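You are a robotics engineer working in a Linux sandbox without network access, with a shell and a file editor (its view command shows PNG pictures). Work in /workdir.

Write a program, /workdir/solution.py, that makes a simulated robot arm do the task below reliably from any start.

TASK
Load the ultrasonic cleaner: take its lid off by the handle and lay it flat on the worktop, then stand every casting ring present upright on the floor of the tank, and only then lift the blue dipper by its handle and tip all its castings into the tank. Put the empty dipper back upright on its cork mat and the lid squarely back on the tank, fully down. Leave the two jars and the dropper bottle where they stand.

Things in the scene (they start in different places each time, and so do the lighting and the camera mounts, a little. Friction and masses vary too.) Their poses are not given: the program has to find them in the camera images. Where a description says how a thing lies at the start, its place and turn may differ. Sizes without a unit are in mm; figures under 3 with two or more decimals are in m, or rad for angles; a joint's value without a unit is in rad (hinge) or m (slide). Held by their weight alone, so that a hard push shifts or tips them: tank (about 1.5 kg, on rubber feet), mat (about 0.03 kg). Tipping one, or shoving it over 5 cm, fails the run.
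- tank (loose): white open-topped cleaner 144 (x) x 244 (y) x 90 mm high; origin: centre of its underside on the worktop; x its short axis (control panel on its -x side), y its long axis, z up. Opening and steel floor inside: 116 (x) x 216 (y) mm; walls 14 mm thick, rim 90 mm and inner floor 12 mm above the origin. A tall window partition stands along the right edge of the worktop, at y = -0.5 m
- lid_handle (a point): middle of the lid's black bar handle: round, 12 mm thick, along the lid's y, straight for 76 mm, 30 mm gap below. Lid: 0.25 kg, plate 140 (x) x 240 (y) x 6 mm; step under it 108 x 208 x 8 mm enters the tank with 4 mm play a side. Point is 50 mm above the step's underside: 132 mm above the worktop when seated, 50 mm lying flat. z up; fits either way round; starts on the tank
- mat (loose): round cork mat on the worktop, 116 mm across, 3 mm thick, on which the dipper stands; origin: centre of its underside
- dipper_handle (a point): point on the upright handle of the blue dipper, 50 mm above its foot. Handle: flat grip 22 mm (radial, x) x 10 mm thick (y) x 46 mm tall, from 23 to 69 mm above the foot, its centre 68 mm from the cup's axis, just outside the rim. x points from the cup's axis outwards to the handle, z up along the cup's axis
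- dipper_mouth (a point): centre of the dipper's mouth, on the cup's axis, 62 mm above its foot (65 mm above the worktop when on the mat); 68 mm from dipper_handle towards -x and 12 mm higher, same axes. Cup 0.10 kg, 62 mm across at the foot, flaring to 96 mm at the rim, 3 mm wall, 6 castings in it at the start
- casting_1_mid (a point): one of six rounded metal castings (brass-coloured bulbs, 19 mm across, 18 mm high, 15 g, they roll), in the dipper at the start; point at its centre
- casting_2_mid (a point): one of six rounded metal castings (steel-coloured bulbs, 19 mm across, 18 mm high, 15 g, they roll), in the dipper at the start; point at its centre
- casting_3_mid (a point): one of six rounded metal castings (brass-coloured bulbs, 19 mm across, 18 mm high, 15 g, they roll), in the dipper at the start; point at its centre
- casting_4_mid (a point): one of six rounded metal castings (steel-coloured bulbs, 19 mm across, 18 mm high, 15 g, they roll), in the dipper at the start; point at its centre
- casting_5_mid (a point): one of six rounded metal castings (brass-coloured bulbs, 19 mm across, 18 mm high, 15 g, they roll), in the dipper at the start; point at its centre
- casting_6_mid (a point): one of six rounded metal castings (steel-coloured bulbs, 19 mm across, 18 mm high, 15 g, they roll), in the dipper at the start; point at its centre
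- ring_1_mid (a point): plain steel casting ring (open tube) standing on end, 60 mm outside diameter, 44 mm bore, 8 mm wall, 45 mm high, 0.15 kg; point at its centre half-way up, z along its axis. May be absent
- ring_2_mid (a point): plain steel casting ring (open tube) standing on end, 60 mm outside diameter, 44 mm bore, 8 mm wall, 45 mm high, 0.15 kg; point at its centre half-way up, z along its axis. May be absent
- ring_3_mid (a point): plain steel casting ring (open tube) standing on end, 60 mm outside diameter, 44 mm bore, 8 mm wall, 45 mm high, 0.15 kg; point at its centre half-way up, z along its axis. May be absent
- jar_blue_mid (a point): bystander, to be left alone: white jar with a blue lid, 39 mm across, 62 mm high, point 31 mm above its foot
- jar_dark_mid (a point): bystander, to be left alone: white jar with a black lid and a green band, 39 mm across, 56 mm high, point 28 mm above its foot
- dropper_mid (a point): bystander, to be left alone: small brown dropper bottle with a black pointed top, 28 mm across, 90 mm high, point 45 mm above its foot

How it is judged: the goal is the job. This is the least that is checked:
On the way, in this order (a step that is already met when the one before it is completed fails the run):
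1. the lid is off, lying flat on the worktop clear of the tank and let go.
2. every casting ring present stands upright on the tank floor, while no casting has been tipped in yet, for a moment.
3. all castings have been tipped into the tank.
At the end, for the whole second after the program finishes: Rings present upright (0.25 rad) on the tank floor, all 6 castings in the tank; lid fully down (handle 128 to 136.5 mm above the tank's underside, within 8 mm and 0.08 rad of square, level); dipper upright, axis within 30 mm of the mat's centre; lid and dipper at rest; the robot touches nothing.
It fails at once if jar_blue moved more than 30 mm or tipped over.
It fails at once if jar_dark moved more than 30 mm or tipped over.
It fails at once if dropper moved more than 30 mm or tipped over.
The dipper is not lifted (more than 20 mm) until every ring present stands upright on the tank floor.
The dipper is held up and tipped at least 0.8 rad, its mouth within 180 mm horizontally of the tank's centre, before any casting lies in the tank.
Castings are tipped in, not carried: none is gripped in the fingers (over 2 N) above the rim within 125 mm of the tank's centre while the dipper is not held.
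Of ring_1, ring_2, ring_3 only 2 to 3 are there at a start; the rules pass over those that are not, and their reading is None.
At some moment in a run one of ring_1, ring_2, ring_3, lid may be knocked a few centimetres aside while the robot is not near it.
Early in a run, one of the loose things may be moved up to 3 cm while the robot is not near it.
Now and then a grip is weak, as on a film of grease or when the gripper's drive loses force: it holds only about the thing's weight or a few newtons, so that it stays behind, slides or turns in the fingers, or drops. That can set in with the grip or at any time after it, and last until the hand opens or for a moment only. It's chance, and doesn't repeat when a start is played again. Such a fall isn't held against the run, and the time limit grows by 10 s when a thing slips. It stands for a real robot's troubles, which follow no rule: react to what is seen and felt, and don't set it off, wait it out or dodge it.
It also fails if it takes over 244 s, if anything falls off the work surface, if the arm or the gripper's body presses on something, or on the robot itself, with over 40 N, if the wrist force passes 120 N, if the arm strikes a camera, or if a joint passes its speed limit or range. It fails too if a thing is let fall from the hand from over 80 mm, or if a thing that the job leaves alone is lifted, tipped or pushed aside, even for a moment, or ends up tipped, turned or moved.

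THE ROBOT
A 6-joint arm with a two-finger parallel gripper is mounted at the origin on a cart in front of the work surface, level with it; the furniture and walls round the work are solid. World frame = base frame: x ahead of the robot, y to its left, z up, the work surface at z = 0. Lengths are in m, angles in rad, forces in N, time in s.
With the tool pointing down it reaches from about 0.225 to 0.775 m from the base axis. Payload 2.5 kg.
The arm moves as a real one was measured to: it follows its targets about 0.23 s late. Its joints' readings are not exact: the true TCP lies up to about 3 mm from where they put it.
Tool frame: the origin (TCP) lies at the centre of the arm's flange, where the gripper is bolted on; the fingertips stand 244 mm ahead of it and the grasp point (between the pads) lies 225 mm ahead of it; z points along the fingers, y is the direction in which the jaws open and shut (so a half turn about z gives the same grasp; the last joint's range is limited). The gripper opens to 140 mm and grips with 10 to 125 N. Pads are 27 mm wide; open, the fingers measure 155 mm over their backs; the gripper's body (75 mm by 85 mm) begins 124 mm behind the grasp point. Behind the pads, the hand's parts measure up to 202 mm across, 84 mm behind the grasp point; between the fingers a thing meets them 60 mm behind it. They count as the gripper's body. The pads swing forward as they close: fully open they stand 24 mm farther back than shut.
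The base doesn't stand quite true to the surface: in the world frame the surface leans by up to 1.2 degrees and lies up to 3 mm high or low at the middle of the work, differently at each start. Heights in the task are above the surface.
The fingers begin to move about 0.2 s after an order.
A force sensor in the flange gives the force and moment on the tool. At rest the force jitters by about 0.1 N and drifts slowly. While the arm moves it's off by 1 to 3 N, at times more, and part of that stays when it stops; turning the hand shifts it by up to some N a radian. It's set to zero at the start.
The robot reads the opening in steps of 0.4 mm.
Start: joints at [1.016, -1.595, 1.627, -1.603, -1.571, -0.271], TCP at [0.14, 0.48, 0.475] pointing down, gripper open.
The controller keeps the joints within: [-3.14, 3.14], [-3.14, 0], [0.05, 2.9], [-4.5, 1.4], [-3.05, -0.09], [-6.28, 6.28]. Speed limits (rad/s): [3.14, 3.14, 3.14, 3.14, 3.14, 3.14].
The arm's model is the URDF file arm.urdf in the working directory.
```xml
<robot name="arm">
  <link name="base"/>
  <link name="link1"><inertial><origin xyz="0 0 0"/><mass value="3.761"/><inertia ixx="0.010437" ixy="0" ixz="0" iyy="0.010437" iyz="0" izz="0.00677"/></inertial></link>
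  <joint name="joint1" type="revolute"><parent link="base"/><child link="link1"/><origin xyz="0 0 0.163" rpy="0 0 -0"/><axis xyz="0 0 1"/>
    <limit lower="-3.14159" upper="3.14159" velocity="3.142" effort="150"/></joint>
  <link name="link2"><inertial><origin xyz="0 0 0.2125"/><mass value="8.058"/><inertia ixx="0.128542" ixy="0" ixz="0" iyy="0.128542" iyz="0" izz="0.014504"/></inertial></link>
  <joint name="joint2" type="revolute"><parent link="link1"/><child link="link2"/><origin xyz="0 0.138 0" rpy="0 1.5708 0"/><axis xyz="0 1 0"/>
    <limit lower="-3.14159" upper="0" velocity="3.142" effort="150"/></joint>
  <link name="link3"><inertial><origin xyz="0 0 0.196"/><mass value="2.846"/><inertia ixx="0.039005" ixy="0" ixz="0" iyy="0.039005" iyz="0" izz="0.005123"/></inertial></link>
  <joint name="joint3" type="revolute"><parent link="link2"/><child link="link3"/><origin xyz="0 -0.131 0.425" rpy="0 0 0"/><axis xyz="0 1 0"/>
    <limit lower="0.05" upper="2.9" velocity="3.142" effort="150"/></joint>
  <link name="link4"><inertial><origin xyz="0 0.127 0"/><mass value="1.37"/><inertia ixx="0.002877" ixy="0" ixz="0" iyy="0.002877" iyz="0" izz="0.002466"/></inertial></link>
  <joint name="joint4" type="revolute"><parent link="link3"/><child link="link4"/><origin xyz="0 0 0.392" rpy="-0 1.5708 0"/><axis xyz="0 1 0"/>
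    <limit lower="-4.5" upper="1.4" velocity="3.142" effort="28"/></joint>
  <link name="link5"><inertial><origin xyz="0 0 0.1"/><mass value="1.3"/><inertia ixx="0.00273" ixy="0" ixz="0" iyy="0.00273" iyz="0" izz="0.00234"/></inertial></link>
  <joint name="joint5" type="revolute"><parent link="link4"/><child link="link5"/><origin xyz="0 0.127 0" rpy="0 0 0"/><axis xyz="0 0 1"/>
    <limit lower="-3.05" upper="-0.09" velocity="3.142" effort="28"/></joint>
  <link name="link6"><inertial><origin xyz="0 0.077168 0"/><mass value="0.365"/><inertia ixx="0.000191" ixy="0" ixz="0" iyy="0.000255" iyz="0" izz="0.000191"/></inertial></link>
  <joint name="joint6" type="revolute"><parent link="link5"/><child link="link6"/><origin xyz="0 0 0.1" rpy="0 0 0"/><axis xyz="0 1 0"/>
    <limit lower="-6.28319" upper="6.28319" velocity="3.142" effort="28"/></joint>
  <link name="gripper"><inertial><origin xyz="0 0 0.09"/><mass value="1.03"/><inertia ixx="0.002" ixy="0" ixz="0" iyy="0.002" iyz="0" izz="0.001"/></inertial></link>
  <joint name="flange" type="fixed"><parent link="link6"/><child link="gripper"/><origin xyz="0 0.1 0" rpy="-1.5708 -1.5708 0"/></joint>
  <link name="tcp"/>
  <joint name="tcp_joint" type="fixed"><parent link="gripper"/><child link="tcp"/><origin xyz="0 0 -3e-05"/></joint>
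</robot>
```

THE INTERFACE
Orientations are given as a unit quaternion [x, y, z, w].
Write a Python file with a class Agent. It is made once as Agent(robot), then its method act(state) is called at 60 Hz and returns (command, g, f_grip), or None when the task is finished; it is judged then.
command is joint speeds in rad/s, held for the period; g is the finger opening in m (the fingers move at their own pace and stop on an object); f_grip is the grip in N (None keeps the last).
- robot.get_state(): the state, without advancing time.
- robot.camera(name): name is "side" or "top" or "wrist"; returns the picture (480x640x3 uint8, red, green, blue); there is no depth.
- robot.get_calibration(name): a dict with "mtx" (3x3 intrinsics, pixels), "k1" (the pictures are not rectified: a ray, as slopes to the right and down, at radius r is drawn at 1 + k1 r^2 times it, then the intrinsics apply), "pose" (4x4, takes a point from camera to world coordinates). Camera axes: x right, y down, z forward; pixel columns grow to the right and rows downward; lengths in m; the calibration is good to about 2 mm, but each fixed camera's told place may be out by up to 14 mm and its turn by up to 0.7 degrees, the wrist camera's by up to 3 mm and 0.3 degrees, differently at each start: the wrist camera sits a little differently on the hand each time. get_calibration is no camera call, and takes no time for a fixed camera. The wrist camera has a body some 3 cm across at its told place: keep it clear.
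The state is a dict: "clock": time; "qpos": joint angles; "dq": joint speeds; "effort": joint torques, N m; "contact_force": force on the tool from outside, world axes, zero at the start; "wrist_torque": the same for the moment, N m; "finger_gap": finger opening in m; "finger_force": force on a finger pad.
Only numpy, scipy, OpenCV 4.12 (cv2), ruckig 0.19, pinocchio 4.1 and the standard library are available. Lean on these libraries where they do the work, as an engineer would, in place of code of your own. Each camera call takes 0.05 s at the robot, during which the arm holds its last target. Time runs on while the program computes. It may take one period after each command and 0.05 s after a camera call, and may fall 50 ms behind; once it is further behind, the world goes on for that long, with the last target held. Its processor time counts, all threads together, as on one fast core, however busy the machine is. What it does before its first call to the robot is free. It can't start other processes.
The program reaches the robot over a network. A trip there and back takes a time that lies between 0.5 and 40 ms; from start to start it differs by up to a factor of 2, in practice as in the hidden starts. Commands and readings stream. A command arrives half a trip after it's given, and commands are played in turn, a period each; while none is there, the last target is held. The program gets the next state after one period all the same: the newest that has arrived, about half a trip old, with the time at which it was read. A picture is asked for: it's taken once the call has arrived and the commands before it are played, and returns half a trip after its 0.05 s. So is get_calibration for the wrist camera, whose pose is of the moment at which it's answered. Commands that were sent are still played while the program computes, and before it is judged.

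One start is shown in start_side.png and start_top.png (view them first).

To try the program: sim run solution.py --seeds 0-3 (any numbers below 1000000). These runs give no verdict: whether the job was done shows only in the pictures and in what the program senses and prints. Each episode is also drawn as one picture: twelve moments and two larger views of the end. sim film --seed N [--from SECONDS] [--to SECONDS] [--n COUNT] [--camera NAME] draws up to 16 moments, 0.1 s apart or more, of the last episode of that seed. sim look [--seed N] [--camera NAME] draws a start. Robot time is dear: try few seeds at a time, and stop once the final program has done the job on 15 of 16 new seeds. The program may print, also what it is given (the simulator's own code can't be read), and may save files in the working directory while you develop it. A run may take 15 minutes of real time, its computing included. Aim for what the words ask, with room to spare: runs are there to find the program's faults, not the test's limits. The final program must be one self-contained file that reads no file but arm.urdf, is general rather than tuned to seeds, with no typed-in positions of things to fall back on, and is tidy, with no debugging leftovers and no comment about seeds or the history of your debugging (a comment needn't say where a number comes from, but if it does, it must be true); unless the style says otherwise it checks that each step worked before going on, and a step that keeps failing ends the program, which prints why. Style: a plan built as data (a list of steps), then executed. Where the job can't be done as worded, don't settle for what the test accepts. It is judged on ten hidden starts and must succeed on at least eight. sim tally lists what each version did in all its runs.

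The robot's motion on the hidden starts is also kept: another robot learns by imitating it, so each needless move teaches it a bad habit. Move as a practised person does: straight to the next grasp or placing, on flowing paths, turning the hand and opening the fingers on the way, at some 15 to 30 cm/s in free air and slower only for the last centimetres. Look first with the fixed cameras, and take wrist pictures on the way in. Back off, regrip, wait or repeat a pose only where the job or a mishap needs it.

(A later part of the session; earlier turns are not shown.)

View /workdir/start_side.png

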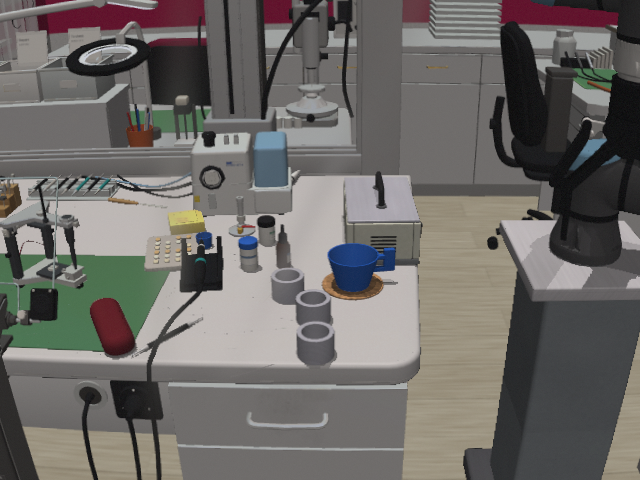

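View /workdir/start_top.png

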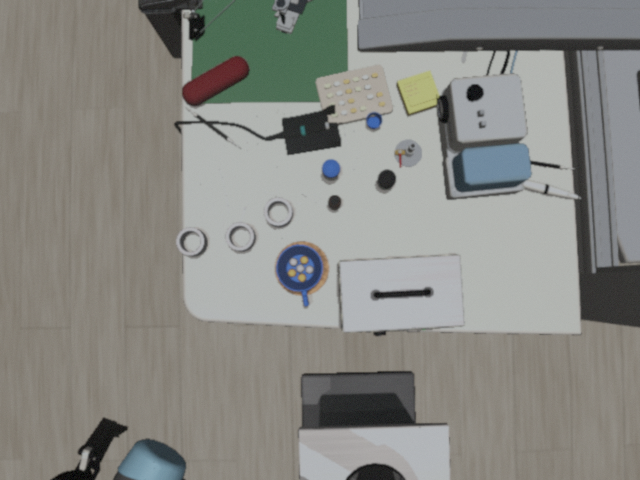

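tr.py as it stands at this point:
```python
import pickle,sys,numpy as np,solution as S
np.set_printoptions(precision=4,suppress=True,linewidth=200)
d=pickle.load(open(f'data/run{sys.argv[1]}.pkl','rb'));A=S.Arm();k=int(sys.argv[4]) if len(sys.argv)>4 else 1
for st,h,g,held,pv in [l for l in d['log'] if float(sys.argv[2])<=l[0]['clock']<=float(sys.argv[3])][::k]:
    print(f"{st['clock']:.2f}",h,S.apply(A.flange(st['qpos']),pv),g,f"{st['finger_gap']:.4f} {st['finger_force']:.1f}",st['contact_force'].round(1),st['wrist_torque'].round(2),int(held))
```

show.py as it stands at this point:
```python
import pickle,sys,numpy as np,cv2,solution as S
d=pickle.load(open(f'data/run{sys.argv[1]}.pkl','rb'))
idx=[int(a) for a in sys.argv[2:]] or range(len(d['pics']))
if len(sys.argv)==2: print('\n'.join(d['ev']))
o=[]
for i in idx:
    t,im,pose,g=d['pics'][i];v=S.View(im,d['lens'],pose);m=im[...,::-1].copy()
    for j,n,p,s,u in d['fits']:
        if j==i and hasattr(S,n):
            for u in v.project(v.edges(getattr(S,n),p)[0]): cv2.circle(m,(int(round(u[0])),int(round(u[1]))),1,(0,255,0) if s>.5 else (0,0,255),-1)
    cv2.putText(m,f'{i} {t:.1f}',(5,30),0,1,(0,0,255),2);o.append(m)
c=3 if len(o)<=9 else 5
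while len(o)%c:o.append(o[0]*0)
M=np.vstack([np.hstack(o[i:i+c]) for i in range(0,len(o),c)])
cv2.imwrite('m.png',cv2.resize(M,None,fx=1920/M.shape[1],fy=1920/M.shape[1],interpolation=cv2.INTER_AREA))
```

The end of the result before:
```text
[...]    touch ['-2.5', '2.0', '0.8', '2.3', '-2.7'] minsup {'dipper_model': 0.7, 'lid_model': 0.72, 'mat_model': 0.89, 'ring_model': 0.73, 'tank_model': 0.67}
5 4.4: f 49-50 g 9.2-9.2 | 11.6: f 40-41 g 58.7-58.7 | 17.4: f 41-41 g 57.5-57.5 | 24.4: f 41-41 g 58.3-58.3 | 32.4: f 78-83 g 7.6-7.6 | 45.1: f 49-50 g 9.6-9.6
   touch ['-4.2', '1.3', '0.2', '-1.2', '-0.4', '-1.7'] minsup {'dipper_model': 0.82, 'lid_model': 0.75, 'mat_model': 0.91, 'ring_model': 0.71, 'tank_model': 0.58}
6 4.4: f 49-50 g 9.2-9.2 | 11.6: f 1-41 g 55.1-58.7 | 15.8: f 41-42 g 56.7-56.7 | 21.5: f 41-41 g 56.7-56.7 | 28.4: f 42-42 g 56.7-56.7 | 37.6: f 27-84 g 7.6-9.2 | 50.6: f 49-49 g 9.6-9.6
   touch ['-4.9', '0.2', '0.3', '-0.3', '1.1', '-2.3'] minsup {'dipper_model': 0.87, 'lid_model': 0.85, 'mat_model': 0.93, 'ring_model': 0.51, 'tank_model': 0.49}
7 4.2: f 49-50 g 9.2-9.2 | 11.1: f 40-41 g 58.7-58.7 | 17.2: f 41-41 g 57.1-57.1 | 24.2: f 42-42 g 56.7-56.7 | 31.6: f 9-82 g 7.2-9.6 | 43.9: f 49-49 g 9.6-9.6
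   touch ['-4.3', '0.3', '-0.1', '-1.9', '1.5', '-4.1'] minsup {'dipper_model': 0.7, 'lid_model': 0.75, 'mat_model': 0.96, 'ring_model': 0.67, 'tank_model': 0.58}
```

```bash
cd /workdir; python tr.py 6 11.55 12.3 2; python tr.py 6 37.5 46 | awk '{ if ($0 !~ / (7[5-9]|8[0-9])\.[0-9] \[/) print}' | head -20; echo;  python tr.py 7 31.5 40 | awk '{ if ($0 !~ / (7[5-9]|8[0-9])\.[0-9] \[/) print}' | head -20; python show.py 6 | sed -n 12,80p
```

View /workdir/m.png

```text
11.56 [0.578  0.1102 0.0382 1.5504 0.    ] [0.5781 0.1103 0.0384] 0.0 0.0599 19.5 [-10.7   0.4  22.6] [ 0.09  2.58 -0.03] 0
11.59 [0.578  0.1102 0.0382 1.5504 0.    ] [0.5784 0.1102 0.0388] 0.0 0.0587 40.7 [-1.4  0.2  6.6] [ 0.05  0.3  -0.02] 0
11.62 [0.578  0.1102 0.0383 1.5504 0.    ] [0.5784 0.1103 0.0388] 0.0 0.0587 40.6 [-1.6  0.2  7.5] [ 0.02  0.42 -0.02] 1
11.66 [0.578  0.1102 0.0386 1.5504 0.    ] [0.5784 0.1103 0.0388] 0.0 0.0587 40.6 [-1.6  0.1  7.6] [ 0.02  0.47 -0.03] 1
11.69 [0.578  0.1102 0.0396 1.5504 0.    ] [0.5784 0.1103 0.0388] 0.0 0.0587 40.6 [-1.6 -0.2  7.6] [ 0.02  0.44 -0.03] 1
11.72 [0.578  0.1102 0.0414 1.5504 0.    ] [0.5784 0.1102 0.0389] 0.0 0.0587 40.4 [-0.6  0.2  4.6] [ 0.01  0.03 -0.02] 1
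11.76 [0.578  0.1102 0.0443 1.5504 0.    ] [0.5782 0.1103 0.039 ] 0.0 0.0587 40.1 [-1.2  1.   0.9] [ 0.1   0.17 -0.03] 1
11.79 [0.578  0.1102 0.0483 1.5504 0.    ] [0.578  0.1103 0.0394] 0.0 0.0587 38.7 [-1.2  0.1 -1.1] [ 0.06  0.08 -0.05] 1
11.82 [0.578  0.1102 0.0535 1.5504 0.    ] [0.5778 0.1103 0.0406] 0.0 0.0583 20.9 [-1.4 -0.  -1.6] [0.05 0.18 0.25] 1
11.86 [0.578  0.1102 0.0597 1.5504 0.    ] [0.5777 0.1103 0.0427] 0.0 0.0583 8.9 [-0.9 -0.3 -1.4] [0.02 0.12 0.07] 1
11.89 [0.578  0.1102 0.0668 1.5504 0.    ] [0.5777 0.1103 0.0459] 0.0 0.0583 5.5 [-2.2  0.2 -1.2] [ 0.03  0.14 -0.08] 1
11.93 [0.578  0.1102 0.0745 1.5504 0.    ] [0.5776 0.1102 0.05  ] 0.0 0.0579 7.0 [-0.2 -0.4 -2.1] [ 0.01  0.01 -0.02] 1
11.96 [0.578  0.1102 0.0824 1.5504 0.    ] [0.5777 0.1103 0.0552] 0.0 0.0579 7.6 [-1.2 -0.8 -2.3] [ 0.01 -0.02 -0.02] 1
11.99 [0.578  0.1102 0.0904 1.5504 0.    ] [0.5777 0.1103 0.0612] 0.0 0.0579 7.8 [-2.1 -0.8 -1.3] [ 0.01  0.13 -0.02] 1
12.03 [0.578  0.1102 0.0984 1.5504 0.    ] [0.5777 0.1103 0.068 ] 0.086 0.0483 0.0 [-0.2  0.4 -0.6] [ 0.06 -0.12 -0.02] 0
12.06 [0.578  0.1102 0.1063 1.5504 0.    ] [0.5779 0.1103 0.0754] 0.086 0.0351 0.0 [-2.8 -0.7 -0. ] [-0.02  0.07 -0.05] 0
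12.09 [0.578  0.1102 0.1137 1.5504 0.    ] [0.5781 0.1103 0.0831] 0.086 0.0215 0.0 [-1.1  0.  -0.1] [ 0.01  0.04 -0.02] 0
12.12 [0.578  0.1102 0.1203 1.5504 0.    ] [0.5782 0.1103 0.0909] 0.086 0.0080 0.0 [-1.2  0.   0.3] [ 0.01  0.06 -0.03] 0
12.16 [0.578  0.1102 0.1259 1.5504 0.    ] [0.5782 0.1102 0.0986] 0.086 0.0008 0.0 [-1.   0.6  0.4] [ 0.01  0.05 -0.02] 0
12.19 [0.578  0.1102 0.1305 1.5504 0.    ] [0.5783 0.1103 0.1061] 0.086 0.0000 0.0 [-1.4  0.5  0.9] [ 0.    0.06 -0.04] 0
12.22 [0.578  0.1102 0.1339 1.5504 0.    ] [0.5784 0.1103 0.1131] 0.086 0.0000 0.0 [-1.2  0.5  1.4] [-0.02  0.03 -0.02] 0
12.26 [0.578  0.1102 0.1362 1.5504 0.    ] [0.5784 0.1103 0.1194] 0.086 0.0060 0.0 [-1.6 -0.3  1.2] [ 0.01  0.05 -0.03] 0
12.29 [0.578  0.1102 0.1375 1.5504 0.    ] [0.5785 0.1103 0.1247] 0.086 0.0140 0.0 [-1.1 -0.9  1.5] [ 0.01  0.05 -0.03] 0
37.51 [0.4811 0.2463 0.0519 0.7918 0.3491] [0.481  0.2463 0.0518] 0.0 0.0184 0.0 [ 1.2 -1.5  2.1] [-0.58  0.39  0.03] 0
37.52 [0.4811 0.2463 0.0519 0.7918 0.3491] [0.481  0.2463 0.0518] 0.0 0.0144 0.0 [ 1.4 -1.4  1.8] [-0.58  0.39  0.03] 0
37.54 [0.4811 0.2463 0.0519 0.7918 0.3491] [0.481  0.2463 0.0518] 0.0 0.0100 0.9 [ 1.  -1.6  2.2] [-0.55  0.49  0.05] 0
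37.77 [0.5302 0.296  0.0518 0.7918 0.3491] [0.5299 0.2961 0.0447] 0.0 0.0084 56.4 [ 1.4 -0.8 -0.4] [-0.61  0.54  0.05] 1
37.79 [0.5302 0.296  0.0531 0.7918 0.3491] [0.5299 0.296  0.0452] 0.0 0.0088 40.0 [ 2.2 -1.2 -0.3] [-0.62  0.47  0.04] 1
37.81 [0.5302 0.296  0.0544 0.7918 0.3491] [0.5299 0.296  0.0458] 0.0 0.0092 33.1 [ 2.1 -1.1 -0.2] [-0.6   0.46  0.05] 1
37.83 [0.5302 0.296  0.0558 0.7918 0.3491] [0.5299 0.296  0.0467] 0.0 0.0092 29.9 [ 2.6 -0.5 -0.6] [-0.58  0.44  0.06] 1
37.84 [0.5302 0.296  0.0571 0.7918 0.3491] [0.5299 0.2961 0.0476] 0.0 0.0092 28.3 [ 2.5 -0.7 -0.2] [-0.58  0.45  0.05] 1
37.86 [0.5302 0.296  0.0584 0.7918 0.3491] [0.5299 0.296  0.0486] 0.0 0.0092 27.5 [ 2.8 -1.   0.4] [-0.59  0.43  0.06] 1
37.88 [0.5302 0.296  0.0598 0.7918 0.3491] [0.5299 0.296  0.0497] 0.0 0.0092 27.0 [ 2.1 -0.8  0.2] [-0.59  0.44  0.05] 1

31.50 [0.4514 0.2112 0.0531 0.2076 0.3491] [0.4513 0.2112 0.053 ] 0.0 0.0227 0.0 [-1.1 -2.8  1. ] [-0.18  0.66 -0.02] 0
31.52 [0.4514 0.2112 0.0531 0.2076 0.3491] [0.4513 0.2112 0.053 ] 0.0 0.0184 0.0 [-1.  -2.9  1. ] [-0.19  0.65 -0.02] 0
31.53 [0.4514 0.2112 0.0531 0.2076 0.3491] [0.4513 0.2112 0.053 ] 0.0 0.0144 0.0 [-1.  -2.9  1. ] [-0.18  0.65 -0.03] 0
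31.55 [0.4514 0.2112 0.0531 0.2076 0.3491] [0.4513 0.2112 0.053 ] 0.0 0.0104 1.3 [-1.8 -0.6  1.2] [0.11 0.76 0.08] 0
37.01 [ 0.4374  0.0162  0.1563  0.9035 -1.0395] [ 0.4299 -0.0013  0.156 ] 0.0 0.0088 42.9 [ 1.3  0.1 -3.2] [ 1.67 -1.26  0.02] 1
37.02 [ 0.4382  0.0184  0.1563  0.8977 -1.0254] [0.4308 0.0009 0.1561] 0.0 0.0092 23.8 [ 0.9 -1.4 -2.9] [ 1.58 -1.22  0.04] 1
37.04 [ 0.4391  0.0206  0.1563  0.8919 -1.0112] [0.4316 0.003  0.156 ] 0.0 0.0096 13.3 [ 1.4 -0.9 -2.9] [ 1.53 -1.21  0.03] 1
37.06 [ 0.44    0.0227  0.1563  0.8861 -0.997 ] [0.4325 0.0052 0.1561] 0.0 0.0096 9.5 [ 1.7 -2.2 -3.5] [ 1.49 -1.19  0.04] 1
8.56 pic4 lid_model [ 0.4472 -0.3208 -0.0008] yaw -1.591 lean 0.027 s 0.93
8.56 STEP stand ring 1 in the tank
10.43 pic5 ring_model [ 0.578   0.1102 -0.0041] yaw -0.000 lean 0.001 s 0.91
11.61 TAKE gap 0.0587 f 40.6 inhand [-0.      0.      0.2679]
13.75 pic7 ring_model [ 0.5889  0.1104 -0.0048] yaw 0.000 lean 0.000 s 0.89
13.75 pic7 ring_model [ 0.5889  0.1104 -0.0058] yaw 0.000 lean 0.000 s 0.90
13.75 pic7 ring_model [0.5609 0.1087 0.0261] yaw 0.042 lean 1.571 s 0.60
13.75 pic7 ring_model [0.5588 0.1065 0.0245] yaw 0.105 lean 1.571 s 0.57
13.75 pic7 ring_model [0.5886 0.1109 0.0019] yaw -0.000 lean 0.000 s 0.80
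13.75 pic7 ring_model [ 0.5887  0.1106 -0.0022] yaw 0.000 lean 0.000 s 0.87
13.75 pic7 ring_model [0.5616 0.1086 0.0388] yaw 0.050 lean 1.571 s 0.51
13.75 pic7 ring_model [0.5691 0.1086 0.038 ] yaw 0.079 lean 1.571 s 0.54
14.61 pic8 ring_model [ 0.5891  0.1107 -0.0024] yaw -0.000 lean 0.000 s 0.77
15.78 TAKE gap 0.0567 f 42.0 inhand [-0.      0.      0.2659]
17.48 pic9 ring_model [ 0.439  -0.0125  0.117 ] yaw -0.000 lean 0.020 s 0.81
17.48 pic9 tank_model [ 0.4272 -0.0905  0.001 ] yaw -0.027 lean 0.022 s 0.71
17.48 pic9 tank_model [ 0.4272 -0.0905  0.001 ] yaw -0.027 lean 0.022 s 0.71
18.68 TOUCH err 0.2 mm at [ 0.4297 -0.0203  0.014 ]
19.44 pic10 ring_model [ 0.4301 -0.0208  0.0131] yaw 0.000 lean 0.021 s 0.74
19.44 STEP stand ring 2 in the tank
20.30 pic11 ring_model [ 0.4991  0.1733 -0.0024] yaw 0.000 lean 0.000 s 0.90
21.53 TAKE gap 0.0567 f 41.0 inhand [-0.0001  0.      0.2668]
23.53 pic12 ring_model [ 0.4311 -0.0805  0.1184] yaw -0.001 lean 0.019 s 0.80
23.53 pic12 tank_model [ 0.4269 -0.0898  0.0013] yaw -0.026 lean 0.022 s 0.60
23.53 pic12 tank_model [ 0.4268 -0.0898  0.0014] yaw -0.025 lean 0.022 s 0.62
23.53 pic12 ring_model [ 0.4324 -0.0134  0.0123] yaw 0.000 lean 0.020 s 0.90
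24.88 TOUCH err 0.3 mm at [ 0.4284 -0.0823  0.0141]
25.66 pic13 ring_model [ 0.4283 -0.0823  0.0133] yaw 0.000 lean 0.019 s 0.78
25.66 STEP stand ring 3 in the tank
27.23 pic14 ring_model [ 0.6685  0.2633 -0.0035] yaw 0.000 lean 0.000 s 0.80
28.44 TAKE gap 0.0567 f 41.6 inhand [0.0001 0.     0.2658]
31.17 pic15 ring_model [ 0.4355 -0.1413  0.117 ] yaw -0.497 lean 0.014 s 0.79
31.17 pic15 tank_model [ 0.4275 -0.0911  0.0009] yaw -0.012 lean 0.022 s 0.49
31.17 pic15 tank_model [ 0.4271 -0.0664  0.0011] yaw -0.019 lean 0.022 s 0.61
32.05 pic16 ring_model [ 0.4275 -0.0912  0.1208] yaw -0.523 lean 0.013 s 0.85
32.05 pic16 tank_model [ 0.4271 -0.0898  0.0014] yaw -0.021 lean 0.022 s 0.60
32.05 pic16 tank_model [ 0.427  -0.0898  0.0014] yaw -0.022 lean 0.022 s 0.61
32.05 pic16 ring_model [ 0.4323 -0.0133  0.0118] yaw 0.000 lean 0.020 s 0.90
32.05 pic16 ring_model [ 0.4281 -0.0826  0.0131] yaw 0.000 lean 0.019 s 0.86
33.83 TOUCH err -0.3 mm at [ 0.427  -0.1523  0.0133]
34.62 pic17 ring_model [ 0.4272 -0.1525  0.0131] yaw 0.000 lean 0.019 s 0.83
34.62 STEP tip the castings in
36.25 pic18 dipper_model [0.5299 0.2964 0.0023] yaw 0.792 lean 0.000 s 0.92
36.28 pic18 mat_model [ 0.5328  0.2919 -0.0007] yaw -0.000 lean 0.000 s 0.93
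36.89 pic19 dipper_model [0.5302 0.2961 0.0019] yaw 0.792 lean 0.001 s 0.92
37.59 TAKE gap 0.0076 f 77.8 inhand [0.0485 0.     0.296 ]
38.02 pic20 dipper_model [0.5272 0.2938 0.0118] yaw 0.792 lean 0.067 s 0.90
40.02 pic21 dipper_model [ 0.4183 -0.1092  0.1236] yaw 1.078 lean 0.574 s 0.90
42.42 pic22 dipper_model [ 0.3938 -0.1969  0.1785] yaw 1.135 lean 1.991 s 0.87
42.42 STEP stand the dipper on its mat
44.90 pic23 dipper_model [0.5104 0.2208 0.1191] yaw 1.054 lean 0.269 s 0.90
46.27 TOUCH err 1.1 mm at [0.5327 0.2919 0.0035]
46.95 pic24 dipper_model [0.5327 0.2915 0.0033] yaw 1.048 lean 0.014 s 0.92
46.95 STEP put the lid on the tank
49.45 pic25 lid_model [ 0.4469 -0.3211 -0.0013] yaw -1.591 lean 0.030 s 0.89
49.93 pic26 lid_model [ 0.4467 -0.321  -0.0014] yaw -1.590 lean 0.031 s 0.91
50.60 TAKE gap 0.0096 f 49.5 inhand [-0.0016  0.      0.275 ]
52.62 pic27 lid_model [ 0.4314 -0.1351  0.119 ] yaw -0.327 lean 0.019 s 0.85
54.14 TOUCH err -2.3 mm at [ 0.4281 -0.0904  0.0831]
54.69 pic28 lid_model [ 0.4275 -0.0898  0.0844] yaw -0.021 lean 0.021 s 0.85
```

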